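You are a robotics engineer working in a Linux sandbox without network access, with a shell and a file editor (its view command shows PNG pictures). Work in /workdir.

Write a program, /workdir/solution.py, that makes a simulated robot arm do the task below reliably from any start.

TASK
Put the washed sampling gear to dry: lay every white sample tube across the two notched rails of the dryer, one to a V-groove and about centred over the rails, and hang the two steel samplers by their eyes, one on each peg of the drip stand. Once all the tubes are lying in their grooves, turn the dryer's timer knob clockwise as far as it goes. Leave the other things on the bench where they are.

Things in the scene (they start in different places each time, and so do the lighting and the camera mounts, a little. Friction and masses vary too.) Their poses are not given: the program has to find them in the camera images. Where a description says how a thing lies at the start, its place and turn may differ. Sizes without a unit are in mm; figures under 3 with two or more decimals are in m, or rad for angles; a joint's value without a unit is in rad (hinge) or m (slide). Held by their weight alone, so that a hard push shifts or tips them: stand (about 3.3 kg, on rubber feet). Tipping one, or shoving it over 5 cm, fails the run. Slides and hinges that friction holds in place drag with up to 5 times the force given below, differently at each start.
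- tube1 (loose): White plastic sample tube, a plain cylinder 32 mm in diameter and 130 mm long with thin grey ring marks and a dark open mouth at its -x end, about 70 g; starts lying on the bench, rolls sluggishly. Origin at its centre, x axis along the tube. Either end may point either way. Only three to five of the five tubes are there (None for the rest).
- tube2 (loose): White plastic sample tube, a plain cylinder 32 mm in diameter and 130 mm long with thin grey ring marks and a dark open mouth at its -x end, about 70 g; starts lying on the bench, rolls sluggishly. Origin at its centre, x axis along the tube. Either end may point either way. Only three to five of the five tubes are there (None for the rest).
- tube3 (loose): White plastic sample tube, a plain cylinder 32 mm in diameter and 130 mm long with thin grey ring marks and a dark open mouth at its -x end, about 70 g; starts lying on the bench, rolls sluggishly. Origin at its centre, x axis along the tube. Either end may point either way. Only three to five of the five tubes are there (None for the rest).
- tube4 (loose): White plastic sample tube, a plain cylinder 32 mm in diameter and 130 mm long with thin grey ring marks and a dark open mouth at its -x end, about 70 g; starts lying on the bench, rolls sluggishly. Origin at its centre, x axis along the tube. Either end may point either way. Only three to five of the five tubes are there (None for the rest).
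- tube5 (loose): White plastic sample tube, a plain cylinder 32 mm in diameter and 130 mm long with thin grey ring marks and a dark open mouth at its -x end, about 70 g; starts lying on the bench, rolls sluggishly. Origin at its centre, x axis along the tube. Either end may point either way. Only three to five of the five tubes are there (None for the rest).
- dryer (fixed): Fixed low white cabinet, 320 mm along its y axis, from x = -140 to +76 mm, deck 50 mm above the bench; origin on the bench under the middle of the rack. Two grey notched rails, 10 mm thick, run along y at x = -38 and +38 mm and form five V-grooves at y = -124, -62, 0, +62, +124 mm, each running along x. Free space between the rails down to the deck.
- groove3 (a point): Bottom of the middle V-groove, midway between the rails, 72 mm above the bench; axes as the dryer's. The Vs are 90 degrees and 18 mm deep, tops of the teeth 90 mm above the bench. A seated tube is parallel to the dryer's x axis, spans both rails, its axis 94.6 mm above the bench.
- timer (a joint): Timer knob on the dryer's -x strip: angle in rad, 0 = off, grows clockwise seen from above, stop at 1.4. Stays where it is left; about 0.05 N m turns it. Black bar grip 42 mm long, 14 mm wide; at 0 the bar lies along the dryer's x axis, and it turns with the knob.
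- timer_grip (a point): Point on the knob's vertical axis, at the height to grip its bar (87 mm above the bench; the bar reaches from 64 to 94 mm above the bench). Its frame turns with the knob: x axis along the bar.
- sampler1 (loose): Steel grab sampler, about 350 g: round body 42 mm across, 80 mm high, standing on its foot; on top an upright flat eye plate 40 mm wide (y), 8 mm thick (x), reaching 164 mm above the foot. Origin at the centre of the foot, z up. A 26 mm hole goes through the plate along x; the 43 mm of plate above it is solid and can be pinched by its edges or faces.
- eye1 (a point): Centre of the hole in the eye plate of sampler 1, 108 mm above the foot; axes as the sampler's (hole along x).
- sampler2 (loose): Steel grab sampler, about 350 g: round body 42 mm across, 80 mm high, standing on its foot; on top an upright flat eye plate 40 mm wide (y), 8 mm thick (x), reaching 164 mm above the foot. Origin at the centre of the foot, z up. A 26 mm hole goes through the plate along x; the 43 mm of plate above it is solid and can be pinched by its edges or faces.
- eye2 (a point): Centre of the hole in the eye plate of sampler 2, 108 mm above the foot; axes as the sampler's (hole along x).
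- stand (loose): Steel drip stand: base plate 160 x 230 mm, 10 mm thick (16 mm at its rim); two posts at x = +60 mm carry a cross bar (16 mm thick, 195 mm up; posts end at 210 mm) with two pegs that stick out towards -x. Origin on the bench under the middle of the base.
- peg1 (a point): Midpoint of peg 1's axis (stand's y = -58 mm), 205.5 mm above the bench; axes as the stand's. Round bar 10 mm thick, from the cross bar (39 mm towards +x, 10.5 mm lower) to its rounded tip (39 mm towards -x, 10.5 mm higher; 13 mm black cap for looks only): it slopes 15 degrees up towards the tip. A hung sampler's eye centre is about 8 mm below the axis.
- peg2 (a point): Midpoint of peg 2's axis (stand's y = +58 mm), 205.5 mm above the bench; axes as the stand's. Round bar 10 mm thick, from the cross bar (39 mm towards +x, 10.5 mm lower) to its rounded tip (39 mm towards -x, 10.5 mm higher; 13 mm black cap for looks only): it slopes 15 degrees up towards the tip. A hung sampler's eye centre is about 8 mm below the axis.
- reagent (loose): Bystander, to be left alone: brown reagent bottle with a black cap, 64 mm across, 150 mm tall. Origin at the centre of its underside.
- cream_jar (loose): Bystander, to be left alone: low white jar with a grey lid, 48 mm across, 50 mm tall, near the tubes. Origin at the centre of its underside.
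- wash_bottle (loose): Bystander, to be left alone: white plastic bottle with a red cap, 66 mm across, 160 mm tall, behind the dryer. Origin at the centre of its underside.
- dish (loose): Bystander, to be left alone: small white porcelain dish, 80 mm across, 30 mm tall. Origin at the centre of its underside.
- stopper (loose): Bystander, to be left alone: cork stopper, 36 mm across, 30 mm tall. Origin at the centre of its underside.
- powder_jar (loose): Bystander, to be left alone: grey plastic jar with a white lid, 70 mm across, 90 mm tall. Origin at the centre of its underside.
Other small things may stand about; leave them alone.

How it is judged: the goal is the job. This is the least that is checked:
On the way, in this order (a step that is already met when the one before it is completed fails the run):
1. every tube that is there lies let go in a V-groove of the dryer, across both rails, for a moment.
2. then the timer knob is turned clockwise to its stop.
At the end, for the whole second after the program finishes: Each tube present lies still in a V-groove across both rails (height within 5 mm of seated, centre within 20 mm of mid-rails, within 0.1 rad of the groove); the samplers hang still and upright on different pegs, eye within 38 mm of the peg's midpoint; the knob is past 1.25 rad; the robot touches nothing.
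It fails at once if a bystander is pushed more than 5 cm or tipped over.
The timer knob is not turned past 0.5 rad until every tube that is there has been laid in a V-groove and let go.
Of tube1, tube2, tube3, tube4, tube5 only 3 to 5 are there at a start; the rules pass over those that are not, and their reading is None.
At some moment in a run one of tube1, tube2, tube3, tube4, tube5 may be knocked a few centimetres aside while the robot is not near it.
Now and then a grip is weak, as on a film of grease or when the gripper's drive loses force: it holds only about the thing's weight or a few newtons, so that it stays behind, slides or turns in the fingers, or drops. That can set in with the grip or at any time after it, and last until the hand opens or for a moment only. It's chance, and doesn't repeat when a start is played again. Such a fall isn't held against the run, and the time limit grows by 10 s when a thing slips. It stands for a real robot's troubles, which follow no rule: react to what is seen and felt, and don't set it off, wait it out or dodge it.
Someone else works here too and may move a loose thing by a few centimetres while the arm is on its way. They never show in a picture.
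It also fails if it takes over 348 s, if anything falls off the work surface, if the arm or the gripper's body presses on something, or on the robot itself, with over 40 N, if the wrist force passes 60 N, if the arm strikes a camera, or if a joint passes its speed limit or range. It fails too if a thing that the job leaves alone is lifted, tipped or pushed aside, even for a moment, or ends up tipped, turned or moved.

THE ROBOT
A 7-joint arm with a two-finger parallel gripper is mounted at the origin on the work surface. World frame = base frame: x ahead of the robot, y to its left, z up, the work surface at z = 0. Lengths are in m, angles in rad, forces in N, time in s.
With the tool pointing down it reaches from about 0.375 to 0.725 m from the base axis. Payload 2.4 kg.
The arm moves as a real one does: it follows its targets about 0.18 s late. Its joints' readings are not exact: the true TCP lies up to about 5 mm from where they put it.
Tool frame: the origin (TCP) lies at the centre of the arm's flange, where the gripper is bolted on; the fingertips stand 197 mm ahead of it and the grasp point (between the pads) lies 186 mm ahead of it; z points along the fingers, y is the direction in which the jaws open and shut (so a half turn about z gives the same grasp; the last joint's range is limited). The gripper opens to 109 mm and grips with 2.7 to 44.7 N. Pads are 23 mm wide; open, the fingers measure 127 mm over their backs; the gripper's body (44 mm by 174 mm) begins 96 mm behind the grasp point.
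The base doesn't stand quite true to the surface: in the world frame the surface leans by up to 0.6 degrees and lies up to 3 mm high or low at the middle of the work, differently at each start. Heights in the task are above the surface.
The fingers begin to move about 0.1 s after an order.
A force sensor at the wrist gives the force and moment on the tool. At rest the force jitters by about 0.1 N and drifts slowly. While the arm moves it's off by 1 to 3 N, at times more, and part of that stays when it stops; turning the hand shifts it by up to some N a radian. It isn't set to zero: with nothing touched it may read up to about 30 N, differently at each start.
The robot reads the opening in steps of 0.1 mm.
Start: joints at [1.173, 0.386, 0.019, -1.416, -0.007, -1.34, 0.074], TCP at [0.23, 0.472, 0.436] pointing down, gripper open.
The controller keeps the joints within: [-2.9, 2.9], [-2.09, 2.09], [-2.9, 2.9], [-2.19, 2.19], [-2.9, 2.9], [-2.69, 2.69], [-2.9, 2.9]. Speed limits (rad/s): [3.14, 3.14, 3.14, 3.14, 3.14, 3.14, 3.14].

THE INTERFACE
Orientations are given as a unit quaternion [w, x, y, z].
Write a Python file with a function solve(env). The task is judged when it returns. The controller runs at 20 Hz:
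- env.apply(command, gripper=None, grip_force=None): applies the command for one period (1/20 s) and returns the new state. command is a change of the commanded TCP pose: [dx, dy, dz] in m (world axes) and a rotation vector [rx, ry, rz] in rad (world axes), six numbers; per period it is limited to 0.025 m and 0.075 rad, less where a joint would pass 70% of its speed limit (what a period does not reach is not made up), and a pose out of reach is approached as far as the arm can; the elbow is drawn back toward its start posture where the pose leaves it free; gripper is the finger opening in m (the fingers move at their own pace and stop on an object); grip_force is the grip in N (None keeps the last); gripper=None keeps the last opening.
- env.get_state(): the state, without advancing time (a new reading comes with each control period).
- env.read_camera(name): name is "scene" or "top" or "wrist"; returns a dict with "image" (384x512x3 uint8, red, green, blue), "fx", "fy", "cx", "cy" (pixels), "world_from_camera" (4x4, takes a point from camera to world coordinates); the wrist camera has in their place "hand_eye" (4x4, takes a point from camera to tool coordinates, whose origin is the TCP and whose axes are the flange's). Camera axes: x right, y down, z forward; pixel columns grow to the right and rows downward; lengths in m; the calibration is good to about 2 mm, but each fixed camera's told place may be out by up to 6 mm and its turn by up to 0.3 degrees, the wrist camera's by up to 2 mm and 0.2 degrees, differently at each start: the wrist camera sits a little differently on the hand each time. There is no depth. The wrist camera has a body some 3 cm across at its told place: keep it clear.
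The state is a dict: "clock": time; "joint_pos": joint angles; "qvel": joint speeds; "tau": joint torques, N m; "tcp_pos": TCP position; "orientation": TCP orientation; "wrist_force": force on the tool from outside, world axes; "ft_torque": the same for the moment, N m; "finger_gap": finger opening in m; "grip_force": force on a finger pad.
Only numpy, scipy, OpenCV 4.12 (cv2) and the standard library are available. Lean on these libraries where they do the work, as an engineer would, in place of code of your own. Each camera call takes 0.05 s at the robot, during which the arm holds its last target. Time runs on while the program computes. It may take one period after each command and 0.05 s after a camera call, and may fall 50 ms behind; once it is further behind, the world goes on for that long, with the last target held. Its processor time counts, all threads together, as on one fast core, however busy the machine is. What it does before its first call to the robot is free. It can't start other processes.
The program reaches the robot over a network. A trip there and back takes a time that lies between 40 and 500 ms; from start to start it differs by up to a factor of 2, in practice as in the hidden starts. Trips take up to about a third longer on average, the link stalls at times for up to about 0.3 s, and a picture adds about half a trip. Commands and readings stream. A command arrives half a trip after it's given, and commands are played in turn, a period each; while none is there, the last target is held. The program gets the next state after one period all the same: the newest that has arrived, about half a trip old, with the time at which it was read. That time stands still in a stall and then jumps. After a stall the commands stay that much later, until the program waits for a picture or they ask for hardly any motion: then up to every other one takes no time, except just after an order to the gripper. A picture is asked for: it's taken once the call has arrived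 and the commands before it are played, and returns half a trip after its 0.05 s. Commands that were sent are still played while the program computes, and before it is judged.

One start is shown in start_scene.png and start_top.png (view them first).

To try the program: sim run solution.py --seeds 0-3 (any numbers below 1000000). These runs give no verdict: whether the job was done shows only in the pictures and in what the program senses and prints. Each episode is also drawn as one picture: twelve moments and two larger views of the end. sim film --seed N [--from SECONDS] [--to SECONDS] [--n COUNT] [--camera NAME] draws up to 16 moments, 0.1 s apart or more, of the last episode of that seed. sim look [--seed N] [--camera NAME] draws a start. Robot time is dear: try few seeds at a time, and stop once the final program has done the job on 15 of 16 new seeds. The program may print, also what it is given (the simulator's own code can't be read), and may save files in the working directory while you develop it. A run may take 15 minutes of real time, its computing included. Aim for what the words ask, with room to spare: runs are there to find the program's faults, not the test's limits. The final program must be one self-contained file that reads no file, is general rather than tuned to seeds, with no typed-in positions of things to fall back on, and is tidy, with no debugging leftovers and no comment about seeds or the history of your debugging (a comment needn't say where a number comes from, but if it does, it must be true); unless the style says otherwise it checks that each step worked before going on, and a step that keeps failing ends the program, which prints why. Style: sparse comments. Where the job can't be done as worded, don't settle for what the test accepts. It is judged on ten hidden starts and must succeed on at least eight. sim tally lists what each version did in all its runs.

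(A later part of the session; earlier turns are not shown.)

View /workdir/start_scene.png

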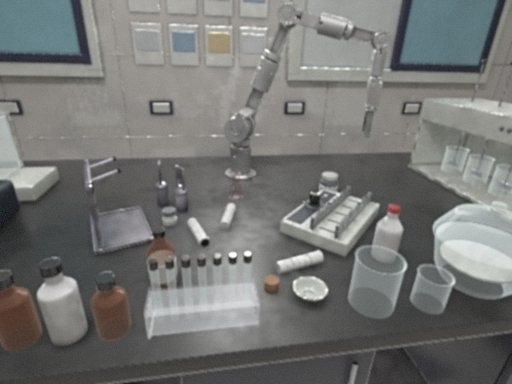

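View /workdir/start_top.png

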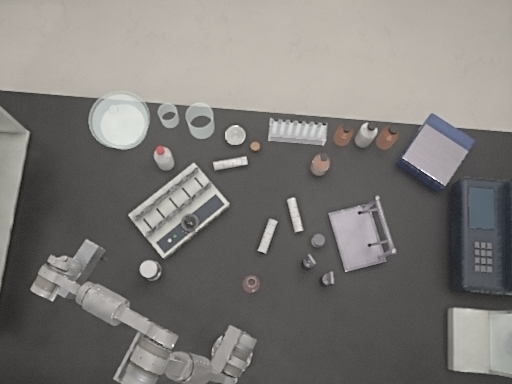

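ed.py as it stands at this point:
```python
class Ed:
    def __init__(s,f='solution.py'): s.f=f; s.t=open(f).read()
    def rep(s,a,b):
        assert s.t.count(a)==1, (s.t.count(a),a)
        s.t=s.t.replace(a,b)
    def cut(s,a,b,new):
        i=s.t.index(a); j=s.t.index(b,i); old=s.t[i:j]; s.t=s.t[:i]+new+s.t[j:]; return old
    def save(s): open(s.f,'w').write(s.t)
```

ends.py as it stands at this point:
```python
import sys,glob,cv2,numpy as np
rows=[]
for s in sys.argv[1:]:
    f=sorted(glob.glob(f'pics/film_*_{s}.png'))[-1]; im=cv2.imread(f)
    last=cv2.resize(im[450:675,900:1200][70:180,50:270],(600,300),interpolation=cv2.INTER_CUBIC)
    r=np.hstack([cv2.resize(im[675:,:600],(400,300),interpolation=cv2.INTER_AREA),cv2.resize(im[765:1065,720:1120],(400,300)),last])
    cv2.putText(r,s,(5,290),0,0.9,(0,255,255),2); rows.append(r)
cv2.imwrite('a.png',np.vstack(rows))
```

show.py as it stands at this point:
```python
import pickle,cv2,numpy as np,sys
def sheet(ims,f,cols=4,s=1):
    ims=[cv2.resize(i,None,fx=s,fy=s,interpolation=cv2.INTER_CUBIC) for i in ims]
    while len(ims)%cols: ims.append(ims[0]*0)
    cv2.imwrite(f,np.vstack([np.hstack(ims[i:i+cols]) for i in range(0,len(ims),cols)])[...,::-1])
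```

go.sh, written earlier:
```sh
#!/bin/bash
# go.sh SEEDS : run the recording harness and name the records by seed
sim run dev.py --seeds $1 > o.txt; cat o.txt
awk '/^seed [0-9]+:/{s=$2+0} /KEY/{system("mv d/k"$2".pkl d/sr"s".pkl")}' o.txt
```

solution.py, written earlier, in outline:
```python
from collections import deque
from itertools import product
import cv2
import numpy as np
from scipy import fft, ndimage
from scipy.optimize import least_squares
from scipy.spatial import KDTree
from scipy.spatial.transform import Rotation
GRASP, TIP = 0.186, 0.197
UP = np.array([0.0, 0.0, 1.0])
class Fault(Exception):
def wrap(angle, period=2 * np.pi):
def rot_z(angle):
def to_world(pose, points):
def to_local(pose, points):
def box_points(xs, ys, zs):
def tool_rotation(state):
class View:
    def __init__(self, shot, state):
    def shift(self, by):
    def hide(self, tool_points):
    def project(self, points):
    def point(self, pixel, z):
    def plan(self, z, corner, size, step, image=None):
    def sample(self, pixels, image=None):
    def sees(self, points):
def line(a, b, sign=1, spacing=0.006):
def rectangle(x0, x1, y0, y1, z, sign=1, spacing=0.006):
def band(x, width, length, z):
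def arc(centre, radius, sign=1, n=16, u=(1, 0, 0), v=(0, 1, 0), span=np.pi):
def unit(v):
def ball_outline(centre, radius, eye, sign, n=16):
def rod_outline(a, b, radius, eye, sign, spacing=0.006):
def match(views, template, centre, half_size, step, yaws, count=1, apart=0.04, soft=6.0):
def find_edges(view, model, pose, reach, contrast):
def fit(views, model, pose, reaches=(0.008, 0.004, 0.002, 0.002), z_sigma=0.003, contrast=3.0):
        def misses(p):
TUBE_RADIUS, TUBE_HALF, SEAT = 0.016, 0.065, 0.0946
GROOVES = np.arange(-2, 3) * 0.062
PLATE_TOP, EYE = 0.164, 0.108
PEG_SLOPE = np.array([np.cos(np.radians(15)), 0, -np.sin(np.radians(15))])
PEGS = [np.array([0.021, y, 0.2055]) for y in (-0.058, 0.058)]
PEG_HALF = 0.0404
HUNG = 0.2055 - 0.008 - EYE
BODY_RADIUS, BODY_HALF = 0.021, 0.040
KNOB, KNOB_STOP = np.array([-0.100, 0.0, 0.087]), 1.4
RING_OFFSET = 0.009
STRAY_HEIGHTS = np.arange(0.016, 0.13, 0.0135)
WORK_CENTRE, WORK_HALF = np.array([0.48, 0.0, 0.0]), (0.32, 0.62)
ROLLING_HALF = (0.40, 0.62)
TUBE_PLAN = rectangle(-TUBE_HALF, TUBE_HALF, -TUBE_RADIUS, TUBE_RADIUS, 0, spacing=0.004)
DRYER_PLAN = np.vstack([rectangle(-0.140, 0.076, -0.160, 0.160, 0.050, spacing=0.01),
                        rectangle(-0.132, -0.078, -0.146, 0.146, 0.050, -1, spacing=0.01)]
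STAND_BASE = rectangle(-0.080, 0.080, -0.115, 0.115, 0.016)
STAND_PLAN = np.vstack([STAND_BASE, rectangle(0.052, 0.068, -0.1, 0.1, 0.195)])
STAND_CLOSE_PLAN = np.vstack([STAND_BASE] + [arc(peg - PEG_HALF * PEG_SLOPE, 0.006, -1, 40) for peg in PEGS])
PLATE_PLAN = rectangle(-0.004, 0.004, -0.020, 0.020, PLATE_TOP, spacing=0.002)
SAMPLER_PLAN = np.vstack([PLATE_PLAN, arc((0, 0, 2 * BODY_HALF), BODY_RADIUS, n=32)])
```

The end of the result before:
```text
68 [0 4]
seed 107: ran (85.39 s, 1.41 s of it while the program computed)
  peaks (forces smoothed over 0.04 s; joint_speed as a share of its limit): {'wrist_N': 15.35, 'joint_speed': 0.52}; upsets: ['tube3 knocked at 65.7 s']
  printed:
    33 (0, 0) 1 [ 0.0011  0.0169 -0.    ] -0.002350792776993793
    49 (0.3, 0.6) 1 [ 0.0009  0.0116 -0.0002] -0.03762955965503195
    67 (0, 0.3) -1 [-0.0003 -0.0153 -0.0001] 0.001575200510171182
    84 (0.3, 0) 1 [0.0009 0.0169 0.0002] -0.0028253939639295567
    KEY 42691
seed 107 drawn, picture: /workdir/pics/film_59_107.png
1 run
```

```bash
cd /workdir && rm hook.py; awk 'length>120{print FNR": "$0}' solution.py; python3 -c "
import ast,re
s=open('solution.py').read();t=ast.parse(s)
for n in ast.walk(t):
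    if isinstance(n,(ast.FunctionDef,ast.ClassDef)) and len(re.findall(r'\b'+n.name+r'\b',s))<2: print('unused',n.name)
"; sed -n '/^def find_bottles/,/^def distinct/p;/^def bench_plan/,/^def finger_room/p;/^# -* the arm/,/^class Arm/p;/^class Job/,/def survey/p;/def surroundings/,/def groove_of/p' solution.py
```

```text
def find_bottles(top):
    """Bottles and flasks, told by a red cap or by brown or pink glass, as columns (x, y, radius, height)."""
    lab = cv2.cvtColor(top.rgb, cv2.COLOR_RGB2LAB).astype(np.float32)
    lab -= np.median(lab, axis=(0, 1))
    _, labels, stats, centres = cv2.connectedComponentsWithStats(np.uint8(lab[..., 1] > 4.5))
    found = []
    for i in np.flatnonzero((stats[:, cv2.CC_STAT_AREA] > 40) & (stats[:, cv2.CC_STAT_AREA] < 1000)):
        _, red, yellow = lab[labels == i].mean(0)
        if red > 13:
            found += [(*top.point(centres[i], 0.150)[:2], 0.040, 0.160)]
        elif yellow < 0.6 * red:
            found += [(*top.point(centres[i], 0.040)[:2], 0.034, 0.100)]
        elif yellow < 1.6 * red:
            found += [(*top.point(centres[i], 0.065)[:2], *size) for size in ((0.036, 0.120), (0.024, 0.155))]
    return found


def distinct(found):
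def bench_plan(top, width=1.0):
    """The top picture laid on the bench from the robot's right, with the world x and y of its cells."""
    step, corner = 0.004, (-0.1, -0.85)
    size = (250, round(width / step))
    x, y = np.meshgrid(*(c + step * np.arange(n) for c, n in zip(corner, size)))
    return cv2.GaussianBlur(top.plan(0.02, corner, size, step)[0], (0, 0), 1), np.dstack([x, y])


def off_tubes(cells, tubes):
    apart = np.ones(cells.shape[:2], bool)
    for tube in tubes:
        apart &= (np.abs((cells - tube[:2]) @ rot_z(tube[3])[:2, :2]) > (0.080, 0.037)).any(2)
    return apart


def find_clutter(top, tubes, bottles):
    """Whatever else stands on the bench, as (places, assumed height): low in the working area, tall beyond it."""
    flat, cells = bench_plan(top, 1.5)
    flat = np.uint8(flat)
    edges = cv2.Canny(flat, 30, 55) > 0
    near_edge = cv2.dilate(np.uint8(edges), np.ones((9, 9))) > 0
    taken = (edges | near_edge & (flat > np.median(flat) + 40)) & off_tubes(cells, tubes)
    for (x, y, radius, height), share in product(bottles, (0, 0.4, 0.8)):
        seen_at = top.point(top.project((x, y, share * height)), 0.02)
        taken &= np.linalg.norm(cells - seen_at[:2], axis=2) > radius + 0.008
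    beyond = np.linalg.norm(cells, axis=2) > 0.8
    return [(KDTree(cells[taken]), 0.09), (KDTree(cells[taken & beyond]), 0.15)]


def new_things(first, top, tubes):
    """Places within reach that look different in two top pictures, tubes apart, the most changed first."""
    (before, _), (after, cells) = bench_plan(first), bench_plan(top)
    changed = np.abs(after - before - np.median(after - before)) > 14
    radius = np.linalg.norm(cells, axis=2)
    changed &= (radius > 0.23) & (radius < 0.85) & off_tubes(cells, tubes)
    density, places = cv2.blur(np.float32(changed), (21, 21)), []
    while len(places) < 4 and density.max() > 0.08:
        column, row = cv2.minMaxLoc(density)[3]
        places.append(np.r_[cells[row, column], 0])
        cv2.circle(density, (column, row), 28, 0, -1)
    return places


def finger_room(view, rod, radius, shifts, opening, is_solid):
# ---------------------------------------------------------------- the arm

WIDE, TUBE_OPENING, PLATE_GRIP = 0.108, 0.046, 0.148
LEAN = np.pi / 4
ENOUGH_ROOM, NUDGE = 0.007, 0.018
MAX_TWIST = 2.5
POSE_SCALE = np.array([1, 1, 1, 0.1, 0.1, 0.1])

# Points on the hand, in tool axes from the grasp point. The body includes the camera and the wrist.
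BODY = np.vstack([box_points((-0.022, 0.022), np.linspace(-0.087, 0.087, 9), (-0.096, -0.14)),
                  box_points((0.055, 0.088), (-0.003, 0.030), (-0.148,)),
                  box_points((-0.045, 0.045), (-0.045, 0.045), (-0.19,)),
                  box_points((-0.04, 0, 0.04), (-0.04, 0, 0.04), (-0.25, -0.31))])
HAND = np.vstack([BODY, box_points((-0.012, 0.012), (-0.034, 0, 0.034), (0.011,)),
                  box_points((-0.012, 0.012), (-0.038, 0, 0.038), (-0.04,))])
FINGERTIPS = box_points((-0.0115, 0.0115), (-0.009, 0.009), (TIP - GRASP,))
SHUT_HAND = np.vstack([BODY, FINGERTIPS, box_points((-0.013, 0.013), (-0.018, 0.018), (-0.04,))])
HELD_TUBE = box_points(np.linspace(-0.075, 0.075, 5), (-0.016, 0.016), (0.016,))
HELD_SAMPLER = box_points((-0.018, 0.018), (-0.018, 0.018), (0.07, 0.15))
HELD_FALLEN = box_points(np.linspace(-0.13, 0.13, 9), (-0.021, 0.021), (0.021,))
FINGER_PRINT = box_points(np.linspace(-0.014, 0.014, 5), np.linspace(0.021, 0.036, 4), (0,))
NOTHING = np.empty((0, 3))


def hand_rotation(yaw, pitch=0.0, roll=0.0):
    """Pointing down with tool x along yaw, rolled about that line, then pitched with the fingers towards tool x."""
    return Rotation.from_euler("ZXY", [yaw, np.pi + roll, pitch])


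def hand_pose(point, yaw, pitch=0.0, roll=0.0):
    """Grasp point and angles, with the yaw counted from the arm's own bearing so that it never wraps in a move."""
    bearing = np.arctan2(point[1], point[0])
    return np.r_[point[:3], bearing + wrap(yaw - bearing), pitch, roll]


def twist(pose):
    """Roughly how far the last joint is turned."""
    return abs(pose[3] - np.arctan2(pose[1], pose[0])) + 0.7 * np.abs(pose[4:]).max()


def either_way(point, yaw, liked):
    """The half turn of a grasp that is nearer the liked yaw, unless the last joint has no room for it."""
    poses = [hand_pose(point, yaw + half) for half in (0, np.pi)]
    return min(poses, key=lambda p: abs(p[3] - liked) + 10 * (twist(p) > MAX_TWIST))[3]


def raised(pose, by):
    return pose + np.r_[by * UP, 0, 0, 0]


def within_reach(pose):
    """Draws a pose in or out to where the elbow is neither straight nor folded."""
    back = -(GRASP + 0.141) * hand_rotation(*pose[3:]).apply(UP)
    wrist = pose[:3] + back - 0.226 * UP
    near, far = np.sqrt(np.maximum(np.array([0.398, 0.805]) ** 2 - wrist[2] ** 2, 0.25 ** 2))
    radius = np.hypot(*wrist[:2])
    return pose + np.r_[wrist[:2] * (np.clip(radius, near, far) / radius - 1), 0, 0, 0, 0]


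def out_of_reach(pose):
    return np.abs(within_reach(pose) - pose).sum()


def clearance(pose, columns, shape=HAND):
    points = hand_rotation(*pose[3:]).apply(shape) + pose[:3]
    aside = np.linalg.norm(points[:, None, :2] - columns[:, :2], axis=2) - columns[:, 2]
    return np.maximum(aside, points[:, 2:] - columns[:, 3]).min(initial=1.0)


def elbow_room(pose, columns, clutter, shape=HAND):
    """The room left round the hand at a pose close to the bench; negative if it does not fit or cannot get there."""
    room = ENOUGH_ROOM - 2 * out_of_reach(pose) - (twist(pose) > MAX_TWIST)
    if room < -0.03:
        return room
    body = hand_rotation(*pose[3:]).apply(BODY) + pose[:3]
    gaps = [np.maximum(places.query(body[:, :2])[0], body[:, 2] - height).min() for places, height in clutter]
    return min(room, min(gaps + [clearance(pose, columns, shape)]) - 0.005)


class Arm:
class Job:
    def __init__(self, env):
        self.arm = Arm(env)
        self.home = self.arm.pose.copy()
        self.top = self.first_top = self.arm.look("top")
        self.dryer = self.find_fixture(DRYER_PLAN, "dryer")
        self.stand = self.find_fixture(STAND_PLAN, "stand")
        self.hung = [False] * len(PEGS)
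        self.filled = [False] * len(GROOVES)
        self.samplers, self.fallen, self.strays = [], [], []
        self.lost_at, self.misses = None, []
        self.timer_set = False
        self.bottles = find_bottles(self.top)
        self.top_error = self.align_top_camera()
        self.bottles = find_bottles(self.top)
        self.tubes = self.first_tubes = self.tubes_on_bench(self.top)

    # ---- knowing where things are

    def find_fixture(self, plan, name):
        score, pose = match([self.top], plan, WORK_CENTRE, WORK_HALF, 0.005, turns(2 * np.pi, 0.04))[0]
        if score < 0.55:
            raise Fault(f"the {name} is not in the picture")
        return pose

    def align_top_camera(self):
        """Corrects the top camera's told place by where the wrist camera sees the dryer."""
        from_top = fit([self.top], dryer_model, self.dryer, z_sigma=0.0003)[0]
        self.locate_dryer()
        error = np.r_[(self.dryer - from_top)[:2], 0]
        self.top.shift(error)
        self.stand[:3] += error
        return error

    def look_from_top(self):
        top = self.arm.look("top")
        top.shift(self.top_error)
        return top

    def tubes_on_bench(self, top, least=0.9):
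        found = tubes_by_outline(top, WORK_CENTRE + TUBE_RADIUS * UP, ROLLING_HALF, 0.004, least)
        return [pose for _, pose in found if not on_dryer(self.dryer, pose, 0.005) and not self.ruled_out(pose)]

    def ruled_out(self, tube):
        """Whether the wrist camera has twice found nothing where the top picture shows this tube."""
        return sum(np.linalg.norm(tube[:2] - miss[:2]) < 0.012 for miss in self.misses) >= 2

    def tube_count(self):
        return np.clip(sum(not self.ruled_out(tube) for tube in self.first_tubes), 3, 5)

    def survey(self):
    def surroundings(self, rod):
        """The bottles and the stand as columns, and the clutter, for work on a lying rod."""
        columns = self.obstacles()
        near = np.linalg.norm(columns[:, :2] - rod[:2], axis=1) < 0.35
        columns = columns[near & ~on_dryer(self.dryer, columns)]
        return columns, find_clutter(self.top, self.first_tubes + self.tubes + [rod], self.bottles)

    def plan_grip(self, view, rod, radius, shifts, opening, penalty=lambda pitch: 0):
        """The simplest grip on a lying rod with room for fingers, hand and camera, and the room left.

        If there is none, rolls the rod towards more room and returns None."""
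        around = self.surroundings(rod)
        leans = [(pitch, roll, 0.005 * abs(pitch) + 0.02 * abs(roll) + 0.004 * pitch ** 2 + penalty(pitch))
                 for pitch in np.arange(-4, 5) * 0.2 for roll in (0, -0.2, 0.2, -0.33, 0.33)]

        def is_solid(points):
            return on_dryer(self.dryer, points) | (on_stand(self.stand, points) & ~on_stand(self.stand, rod))

        def grip_pose(shift, aside, yaw, pitch, roll):
            pad = (TIP - GRASP) * np.cos(pitch) + 0.0115 * abs(np.sin(pitch))
            bite = min(0.009, (radius - 0.0015 - (opening / 2 + 0.009) * abs(np.sin(roll))) / np.cos(roll))
            point = to_world(rod, (shift, aside, 0)) - (pad - bite) * hand_rotation(yaw, 0, roll).apply(UP)
            return hand_pose(point, yaw, pitch, roll)

        def best_grip(aside, rooms):
            options = [(min(room - 0.02 * abs(roll), ENOUGH_ROOM), cost + 0.06 * abs(shift) + 0.0004 * flip,
                        (shift, aside, rod[3] + flip, pitch, roll))
                       for (shift, room), flip, (pitch, roll, cost) in product(zip(shifts, rooms), (0, np.pi), leans)]
            best = (-np.inf, None, None)
            for room, cost, grip in sorted(options, key=lambda option: option[1] - option[0]):
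                if room - cost < best[0]:
                    break
                pose = grip_pose(*grip)
                spare = min(room, elbow_room(pose, *around))
                best = max(best, (spare - cost - 0.05 * (spare < 0.0005), spare, pose), key=lambda b: b[0])
            return best

        rooms = finger_room(view, rod, radius, shifts, opening, is_solid)
        gaps = rooms.min(0) + opening / 2 + 0.009 - radius
        # The closing fingers should draw the rod away from a thing it lies against, not press it into it.
        aside = (gaps < 0.01) @ np.array([0.002, -0.002])
        _, spare, pose = best_grip(aside, (rooms + np.minimum(0, (aside, -aside))).min(1))
        if spare >= 0.0005:
            return pose, spare
        ways = [(side, np.clip(gap - 0.006, 0, NUDGE)) for side, gap in zip((-1, 1), gaps)]

        def promise(way):
            aside = 1.5 * np.prod(way)
            return best_grip(aside, (rooms + (aside, -aside)).min(1))[0]

        self.nudge(rod, radius, *max(ways, key=lambda way: promise(way) if way[1] > 0.003 else -np.inf))

    def nudge(self, rod, radius, side, distance=NUDGE):
        """Rolls a lying rod towards one side under the flat of the shut fingertips."""
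        arm, around = self.arm, self.surroundings(rod)
        along, away = rot_z(rod[3])[:, 0], side * rot_z(rod[3])[:, 1]
        leans = list(product(np.arange(-2, 3) * 0.3, repeat=2))
        options = []
        for shift, quarter in product(np.arange(-2, 3) * 0.018, range(4)):
            for lean in [lean for lean in leans if quarter % 2 == 0 or 0 in lean]:
                angles = (rod[3] + quarter * np.pi / 2, *lean)
                rotation = hand_rotation(*angles)
                normal = unit(np.cross(along, np.cross(along, rotation.apply(UP))))
                ahead = unit(away - away @ normal * normal)
                tips = rotation.apply(FINGERTIPS)
                over = (radius - (tips @ normal).min()) * normal - ((tips @ ahead).max() - 0.005) * ahead
                start = hand_pose(rod[:3] + shift * along + over, *angles)
                stroke = np.r_[distance * (away + ahead), 0, 0, 0]
                spare = min(elbow_room(pose, *around, SHUT_HAND) for pose in (start, start + stroke))
                cost = 0.05 * abs(shift) + 0.003 * np.abs(lean).sum() + 0.03 * (1 - normal[2]) + 0.0003 * twist(start)
                options.append((spare - cost - 0.05 * (spare < 0), spare, start, np.r_[normal, 0, 0, 0], stroke))
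        _, spare, start, normal, stroke = max(options, key=lambda option: option[0])
        if spare < 0 or distance < 0.003:
            raise Fault("there is no room for the hand where it lies")
        arm.jaws(0.0, 10.0, wait=False)
        self.travel(start + 0.028 * normal, tolerance=0.002)
        arm.feel(start + 0.007 * normal, arm.creep(0.008), normal[:3], 3.0)
        rest = arm.wrench()[:3]
        if arm.feel(start - 0.009 * normal, arm.creep(0.0015), normal[:3], 1.5):
            arm.rub(stroke, normal, rest)
        arm.glide(raised(arm.pose, 0.04), 0.1)

    def grip_rod(self, goal, spare=0.0, radius=TUBE_RADIUS, opening=TUBE_OPENING, force=22.0):
        arm = self.arm
        arm.jaws(opening, wait=False)
        self.travel(goal - np.r_[0.052 * hand_rotation(goal[3], 0, goal[5]).apply(UP), 0, 0, 0], tolerance=0.002)
        if arm.feel(goal, arm.creep(0.011 if spare >= ENOUGH_ROOM else 0.005), UP, 4.0):
            if arm.measured()[2] > goal[2] + 0.008:
                raise Fault("a finger came down on something")
            arm.move(raised(arm.pose, 0.002), 0.05)
        arm.grip(2 * radius, force)

    def look_at_tube(self, tube):
        """Looks until the tube is seen about where it was expected. Returns the view and the tube, or None for it."""
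        self.arm.jaws(0.08, wait=False)
        for _ in range(4):
            yaw = either_way(tube, tube[3], self.dryer[3])
            view = self.view_from(tube, 0.135, yaw, 0.06)
            last, tube = tube, self.sight_tube(view, tube)
            if tube is None:
                return view, None
            if np.linalg.norm(last[:2] - tube[:2]) < 0.03 and abs(wrap(last[3] - tube[3], np.pi)) < 0.35:
                return view, np.r_[tube[:3], yaw + wrap(tube[3] - yaw, np.pi)]
        raise Fault("the tube is never seen twice in one place")

    def lay_tube(self, guess):
        for _ in range(7):
            view, tube = self.look_at_tube(guess)
            if tube is None:
                self.find_strays(view, guess, 0.08)
                if self.strays:
                    return self.fetch_stray(self.strays.pop(0))
                self.misses.append(guess)
                raise Fault("the wrist camera does not find the tube")
            grip = self.plan_grip(view, tube, TUBE_RADIUS, np.linspace(-0.045, 0.045, 13), TUBE_OPENING,
                                  lambda pitch: 0.005 * (self.free_groove(pitch) is None))
            if grip:
                break
            guess = tube
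        else:
            raise Fault("rolling the tube makes no room for a grip")
        goal, spare = grip
        self.grip_rod(goal, spare)
        along, _, above = to_local(np.r_[tube[:3], goal[3]], self.arm.measured()[:3])
        self.seat_tube(along, above, goal[4])

    def seat_pose(self, index, along, above, pitch):
        return hand_pose(to_world(self.dryer, (along, GROOVES[index], SEAT + above)), self.dryer[3], pitch)

    def free_groove(self, pitch, along=0.0):
        """The furthest empty groove that the hand can reach at the given pitch."""
        seats = {i: self.seat_pose(i, along, 0.0, pitch) for i, filled in enumerate(self.filled) if not filled}
        bottles = np.reshape(self.bottles, (-1, 4))
        return max((i for i, seat in seats.items() if not out_of_reach(raised(seat, 0.04))
                    and (pitch == 0 or clearance(seat, bottles) > 0.008)), default=None)

    def groove_of(self, tube):
```

```bash
cd /workdir && cat > /tmp/e7.py <<'E'
import sys
sys.path.insert(0,'/workdir')
from ed import Ed
e=Ed()
e.rep('''                tips = rotation.apply(FINGERTIPS)
                over = (radius - (tips @ normal).min()) * normal - ((tips @ ahead).max() - 0.005) * ahead
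''','''                over = (radius - (rotation.apply(FINGERTIPS) @ normal).min()) * normal - 0.003 * ahead
''')
e.rep("        if red > 13:\n","        if yellow < 0.7 * red and red > 10.5:\n")
e.rep("elif yellow < 0.6 * red","elif yellow < 0.7 * red")
e.save()
E
python3 /tmp/e7.py; cat > c7.py <<'E'
from solution import *
import pickle,glob
for f in sorted(glob.glob('d/s*.pkl')):
    try: P=pickle.load(open(f,'rb'))[0]; top=[View(c,s) for n,c,s in P if n=='top'][0]
    except Exception as x: continue
    print(f,sorted((round(b[0],2),round(b[1],2),b[3]) for b in np.array(find_bottles(top)).tolist() if b[3]!=0.155))
E
python3 c7.py
```

```text
d/s0.pkl [(0.25, -0.05, 0.1), (0.74, 0.3, 0.16), (0.76, -0.34, 0.12), (0.84, -0.36, 0.12), (0.85, -0.53, 0.12)]
d/s1.pkl [(0.24, -0.02, 0.1), (0.74, 0.27, 0.16), (0.75, -0.27, 0.12), (0.84, -0.34, 0.12), (0.85, -0.51, 0.12), (1.23, 0.71, 0.1), (1.24, 0.75, 0.1), (1.28, 0.22, 0.1), (1.31, -0.13, 0.1)]
d/s11.pkl [(0.24, -0.05, 0.1), (0.69, -0.36, 0.12), (0.69, 0.23, 0.16), (0.84, -0.53, 0.12), (0.84, -0.36, 0.12)]
d/s12.pkl [(0.25, -0.04, 0.1), (0.76, 0.32, 0.16), (0.77, -0.3, 0.12), (0.85, -0.52, 0.12), (0.85, -0.35, 0.12)]
d/s16.pkl [(0.25, -0.05, 0.1), (0.7, 0.31, 0.16), (0.72, -0.29, 0.12), (0.85, -0.54, 0.12), (0.85, -0.36, 0.12)]
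d/s4.pkl [(0.24, -0.05, 0.1), (0.66, 0.34, 0.16), (0.73, -0.28, 0.12), (0.84, -0.52, 0.12), (0.84, -0.35, 0.12)]
d/s7.pkl [(0.25, -0.05, 0.1), (0.64, 0.37, 0.16), (0.73, -0.3, 0.12), (0.85, -0.53, 0.12), (0.85, -0.36, 0.12)]
d/s8.pkl [(0.25, -0.05, 0.1), (0.66, -0.44, 0.12), (0.67, 0.27, 0.16), (0.85, -0.53, 0.12), (0.85, -0.36, 0.12)]
d/sr0.pkl [(0.25, -0.05, 0.1), (0.74, 0.3, 0.16), (0.76, -0.34, 0.12), (0.84, -0.36, 0.12), (0.85, -0.53, 0.12)]
d/sr1.pkl [(0.24, -0.02, 0.1), (0.74, 0.27, 0.16), (0.75, -0.27, 0.12), (0.84, -0.34, 0.12), (0.85, -0.51, 0.12), (1.23, 0.71, 0.1), (1.24, 0.75, 0.1), (1.28, 0.22, 0.1), (1.31, -0.13, 0.1)]
d/sr104.pkl [(0.24, -0.04, 0.1), (0.59, 0.37, 0.16), (0.74, -0.33, 0.12), (0.84, -0.52, 0.12), (0.84, -0.35, 0.12)]
d/sr105.pkl [(0.26, -0.04, 0.1), (0.72, -0.3, 0.12), (0.75, 0.32, 0.16), (0.85, -0.35, 0.12), (0.86, -0.52, 0.12)]
d/sr107.pkl [(0.25, -0.06, 0.1), (0.59, 0.31, 0.16), (0.69, -0.33, 0.12), (0.84, -0.37, 0.12), (0.85, -0.54, 0.12)]
d/sr13.pkl [(0.26, -0.04, 0.1), (0.72, -0.29, 0.12), (0.73, 0.28, 0.16), (0.86, -0.52, 0.12), (0.86, -0.35, 0.12)]
d/sr14.pkl [(0.25, -0.04, 0.1), (0.72, -0.32, 0.12), (0.76, 0.29, 0.16), (0.85, -0.52, 0.12), (0.85, -0.35, 0.12)]
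d/sr18.pkl [(0.25, -0.04, 0.1), (0.74, -0.31, 0.12), (0.76, 0.32, 0.16), (0.85, -0.52, 0.12), (0.85, -0.35, 0.12)]
d/sr19.pkl [(0.26, -0.04, 0.1), (0.72, 0.31, 0.16), (0.77, -0.3, 0.12), (0.86, -0.52, 0.12), (0.86, -0.35, 0.12)]
d/sr2.pkl [(0.25, -0.05, 0.1), (0.73, 0.25, 0.16), (0.75, -0.32, 0.12), (0.85, -0.52, 0.12), (0.85, -0.35, 0.12)]
d/sr20.pkl [(0.25, -0.05, 0.1), (0.66, 0.24, 0.16), (0.74, -0.35, 0.12), (0.85, -0.53, 0.12), (0.85, -0.36, 0.12)]
d/sr21.pkl [(0.26, -0.04, 0.1), (0.74, -0.27, 0.12), (0.78, 0.29, 0.16), (0.86, -0.52, 0.12), (0.86, -0.35, 0.12)]
d/sr22.pkl [(0.24, -0.05, 0.1), (0.72, -0.33, 0.12), (0.74, 0.28, 0.16), (0.84, -0.36, 0.12), (0.85, -0.53, 0.12)]
d/sr23.pkl [(0.25, -0.05, 0.1), (0.67, 0.3, 0.16), (0.76, -0.31, 0.12), (0.84, -0.36, 0.12), (0.85, -0.53, 0.12)]
d/sr24.pkl [(0.25, -0.04, 0.1), (0.72, -0.31, 0.12), (0.76, 0.34, 0.16), (0.84, -0.51, 0.12), (0.84, -0.35, 0.12)]
d/sr25.pkl [(0.25, -0.05, 0.1), (0.72, -0.32, 0.12), (0.72, 0.32, 0.16), (0.84, -0.52, 0.12), (0.84, -0.35, 0.12)]
d/sr26.pkl [(0.24, -0.04, 0.1), (0.71, -0.44, 0.12), (0.73, 0.29, 0.16), (0.83, -0.35, 0.12), (0.84, -0.52, 0.12)]
d/sr3.pkl [(0.25, -0.05, 0.1), (0.7, -0.33, 0.12), (0.71, 0.31, 0.16), (0.84, -0.36, 0.12), (0.85, -0.53, 0.12)]
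d/sr4.pkl [(0.24, -0.05, 0.1), (0.66, 0.34, 0.16), (0.73, -0.28, 0.12), (0.84, -0.52, 0.12), (0.84, -0.35, 0.12)]
d/sr5.pkl [(0.25, -0.05, 0.1), (0.73, 0.26, 0.16), (0.76, -0.3, 0.12), (0.84, -0.52, 0.12), (0.84, -0.35, 0.12)]
d/sr6.pkl [(0.25, -0.05, 0.1), (0.72, 0.32, 0.16), (0.76, -0.32, 0.12), (0.85, -0.53, 0.12), (0.85, -0.36, 0.12)]
d/sr7.pkl [(0.25, -0.05, 0.1), (0.64, 0.37, 0.16), (0.73, -0.3, 0.12), (0.85, -0.53, 0.12), (0.85, -0.36, 0.12)]
d/sr8.pkl [(0.25, -0.05, 0.1), (0.66, -0.44, 0.12), (0.67, 0.27, 0.16), (0.85, -0.53, 0.12), (0.85, -0.36, 0.12)]
d/sr9.pkl [(0.26, -0.04, 0.1), (0.71, 0.25, 0.16), (0.77, -0.32, 0.12), (0.85, -0.52, 0.12), (0.85, -0.35, 0.12)]
```

```bash
cd /workdir && sim run solution.py --seeds 108-111 | grep -v drawn; sim tally | tail -1; python3 ends.py 108 109 110 111
```

View /workdir/a.png

```text
seed 108: ran (167.75 s, 2.35 s of it while the program computed)
  peaks (forces smoothed over 0.04 s; joint_speed as a share of its limit): {'wrist_N': 13.55, 'joint_speed': 0.48}; upsets: ['tube1 was moved 27 mm at 35.3 s', 'tube3 knocked at 54.0 s']
  printed:
    The grip feels weak; gripping again
    Done: 5 tubes in their grooves, both samplers hung, timer at its stop
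seed 109: ran (165.96 s, 2.36 s of it while the program computed)
  peaks (forces smoothed over 0.04 s; joint_speed as a share of its limit): {'wrist_N': 11.89, 'joint_speed': 0.47}
  printed:
    hanging the samplers: it slipped out of the fingers; trying again
    Done: 3 tubes in their grooves, both samplers hung, timer at its stop
seed 110: ran (172.77 s, 2.45 s of it while the program computed)
  peaks (forces smoothed over 0.04 s; joint_speed as a share of its limit): {'wrist_N': 8.75, 'joint_speed': 0.54}; upsets: ['tube3 knocked at 48.9 s']
  printed:
    Done: 5 tubes in their grooves, both samplers hung, timer at its stop
seed 111: ran (166.6 s, 4.34 s of it while the program computed)
  peaks (forces smoothed over 0.04 s; joint_speed as a share of its limit): {'wrist_N': 7.69, 'joint_speed': 0.59}; upsets: ['tube1 knocked at 12.9 s']
  printed:
    hanging the samplers: the wrist camera does not find the sampler; trying again
    hanging the samplers: a sampler cannot be found; trying again
    hanging the samplers: the wrist camera does not find the fallen sampler; trying again
    hanging the samplers: the wrist camera does not find the fallen sampler; trying again
    hanging the samplers: the wrist camera does not find the fallen sampler; trying again
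    Stopped: hanging the samplers keeps failing: the wrist camera does not find the fallen sampler
4 run
version 8, solution.py as it stands: 4 runs, on seeds 108-111; peak wrist force 14 N, highest fall 1 mm, largest shift of a thing to be left alone 3 mm
```

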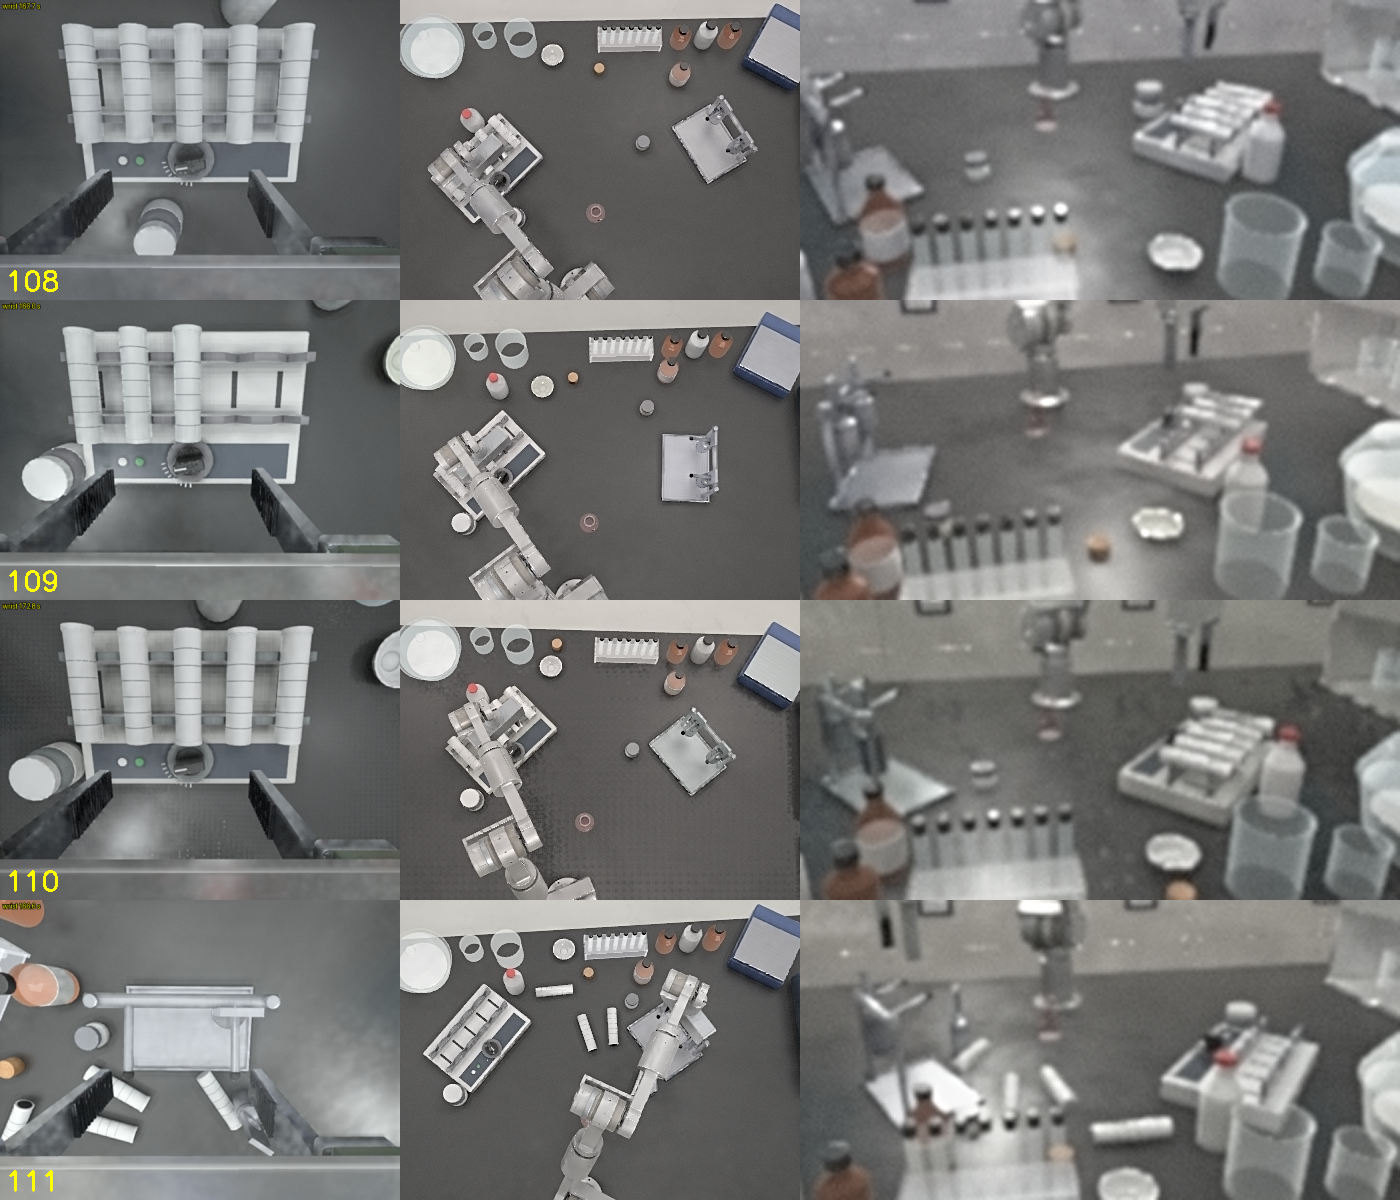

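```bash
cd /workdir && cat > hook.py <<'E'
_m=match
def match(views,t,c,*a,**k):
    r=_m(views,t,c,*a,**k)
    if t is SAMPLER_PLAN or t is FALLEN_BODY_PLAN: print('S' if t is SAMPLER_PLAN else 'F',len(views),c[:3],[(round(s,2),p.round(3)) for s,p in r[:5]])
    return r
_h=Job.hang_sampler
def h(self):
    if self.arm.state['clock']>85: raise KeyError
    _h(self)
Job.hang_sampler=h
E
./go.sh 111 | cut -c1-330; cat > c8.py <<'E'
from show import *
p,l=pickle.load(open('d/sr111.pkl','rb'))
ims=[]
for i,(n,c,s) in enumerate(p):
    im=c['image'].copy(); cv2.putText(im,f"{i} {s['clock']:.0f}",(5,25),0,.8,(255,255,0),2); ims.append(im)
sheet(ims,'a.png',5,0.75)
E
python3 c8.py
```

View /workdir/a.png

```text
seed 111: ran (103.89 s, 2.27 s of it while the program computed)
  peaks (forces smoothed over 0.04 s; joint_speed as a share of its limit): {'wrist_N': 7.86, 'joint_speed': 0.59}; upsets: ['tube1 knocked at 12.9 s']
  printed:
    S 1 [0.48 0.   0.  ] [(0.85, array([ 0.336, -0.254,  0.   ,  1.6  ])), (0.8, array([ 0.318, -0.394,  0.   ,  1.8  ])), (0.7, array([0.674, 0.244, 0.   , 2.2  ])), (0.67, array([0.59 , 0.156, 0.   , 2.4  ])), (0.64, array([ 0.232, -0.044,  0.   ,  2.6  ]))]
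    S 2 [ 0.336 -0.254  0.001] [(0.84, array([ 0.338, -0.254,  0.001,  1.5  ])), (0.34, array([ 0.37 , -0.208,  0.001,  1.4  ]))]
    S 2 [ 0.318 -0.394  0.001] [(0.89, array([ 0.322, -0.392,  0.001,  1.7  ])), (0.31, array([ 0.364, -0.312,  0.001,  1.   ]))]
    S 2 [ 0.338 -0.254  0.001] [(0.54, array([ 0.338, -0.257,  0.001,  1.53 ])), (0.34, array([ 0.387, -0.252,  0.001,  1.17 ]))]
    S 2 [ 0.338 -0.254  0.001] [(0.55, array([ 0.338, -0.257,  0.001,  1.62 ])), (0.35, array([ 0.387, -0.252,  0.001,  0.99 ]))]
    S 2 [ 0.338 -0.254  0.001] [(0.53, array([ 0.338, -0.257,  0.001,  1.44 ])), (0.35, array([ 0.387, -0.252,  0.001,  0.99 ]))]
    hanging the samplers: the wrist camera does not find the sampler; trying again
    S 1 [0.48 0.   0.  ] [(0.8, array([ 0.318, -0.394,  0.   ,  1.8  ])), (0.77, array([ 0.334, -0.256,  0.   ,  1.6  ])), (0.7, array([0.674, 0.244, 0.   , 2.2  ])), (0.67, array([0.59 , 0.156, 0.   , 2.4  ])), (0.65, array([0.166, 0.402, 0.   , 2.8  ]))]
    S 2 [ 0.318  -0.394   0.0007] [(0.89, array([ 0.322, -0.392,  0.001,  1.7  ])), (0.36, array([ 0.36 , -0.312,  0.001,  0.7  ]))]
    F 1 [ 0.318  -0.394   0.0217] [(0.46, array([ 0.362, -0.287,  0.022,  5.25 ]))]
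    S 2 [ 0.334  -0.256   0.0007] [(0.53, array([ 0.336, -0.256,  0.001,  1.6  ])), (0.37, array([ 0.39 , -0.248,  0.001,  1.1  ]))]
    F 1 [ 0.334  -0.256   0.0217] [(0.47, array([ 0.385, -0.191,  0.022,  1.12 ]))]
    S 2 [ 0.166   0.402  -0.0057] [(0.33, array([ 0.274,  0.412, -0.006,  0.   ])), (0.15, array([ 0.046,  0.296, -0.006,  1.6  ]))]
    F 1 [0.166  0.402  0.0153] [(0.45, array([0.291, 0.399, 0.015, 3.15 ]))]
    S 2 [ 0.232  -0.044   0.0001] [(0.49, array([ 0.252, -0.046,  0.   ,  2.9  ])), (0.3, array([ 0.134, -0.04 ,  0.   ,  2.2  ]))]
    F 1 [ 0.232  -0.044   0.0211] [(0.43, array([0.116, 0.021, 0.021, 0.28 ]))]
    S 2 [ 0.322  -0.392   0.0007] [(0.88, array([ 0.322, -0.393,  0.001,  1.71 ])), (0.28, array([ 0.364, -0.323,  0.001,  0.72 ]))]
    hanging the samplers: a sampler cannot be found; trying again
    S 1 [0.48 0.   0.  ] [(0.77, array([ 0.334, -0.256,  0.   ,  1.6  ])), (0.71, array([0.672, 0.242, 0.   , 2.2  ])), (0.67, array([0.59 , 0.156, 0.   , 2.4  ])), (0.64, array([ 0.232, -0.044,  0.   ,  2.6  ])), (0.62, array([0.624, 0.19 , 0.   , 2.2  ]))]
    S 2 [ 0.334 -0.256  0.001] [(0.52, array([ 0.338, -0.256,  0.001,  1.6  ])), (0.37, array([ 0.39 , -0.248,  0.001,  1.1  ]))]
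    F 1 [ 0.334 -0.256  0.022] [(0.48, array([ 0.377, -0.187,  0.022,  1.12 ]))]
    S 2 [ 0.316 -0.402  0.001] [(0.38, array([ 0.446, -0.416,  0.001,  1.1  ])), (0.36, array([ 0.36 , -0.316,  0.001,  0.8  ]))]
    F 1 [ 0.316 -0.402  0.022] [(0.49, array([ 0.451, -0.406,  0.022,  3.64 ]))]
    S 2 [ 0.488 -0.422  0.011] [(0.57, array([ 0.526, -0.378,  0.011,  2.1  ])), (0.56, array([ 0.482, -0.406,  0.011,  2.1  ]))]
    F 1 [ 0.488 -0.422  0.032] [(0.57, array([ 0.501, -0.397,  0.032,  5.25 ]))]
    S 2 [ 0.232  -0.044   0.0003] [(0.51, array([ 0.252, -0.046,  0.   ,  2.9  ])), (0.27, array([ 0.152, -0.018,  0.   ,  2.8  ]))]
    F 1 [ 0.232  -0.044   0.0213] [(0.43, array([0.116, 0.02 , 0.021, 0.28 ]))]
    S 2 [ 0.386 -0.234  0.001] [(0.81, array([ 0.338, -0.256,  0.001,  1.5  ])), (0.37, array([ 0.492, -0.198,  0.001,  1.6  ]))]
    Traceback (most recent call last):
      File "/workdir/dev.py", line 15, in solve
        try: G['solve'](r)
             ~~~~~~~~~~^^^
      File "<string>", line 1363, in solve
      File "<string>", line 1352, in run
      File "<string>", line 859, in persist
      File "<string>", line 8, in h
    KeyError
    
    KEY 29126
seed 111 drawn, picture: /workdir/pics/film_64_111.png
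1 run
```

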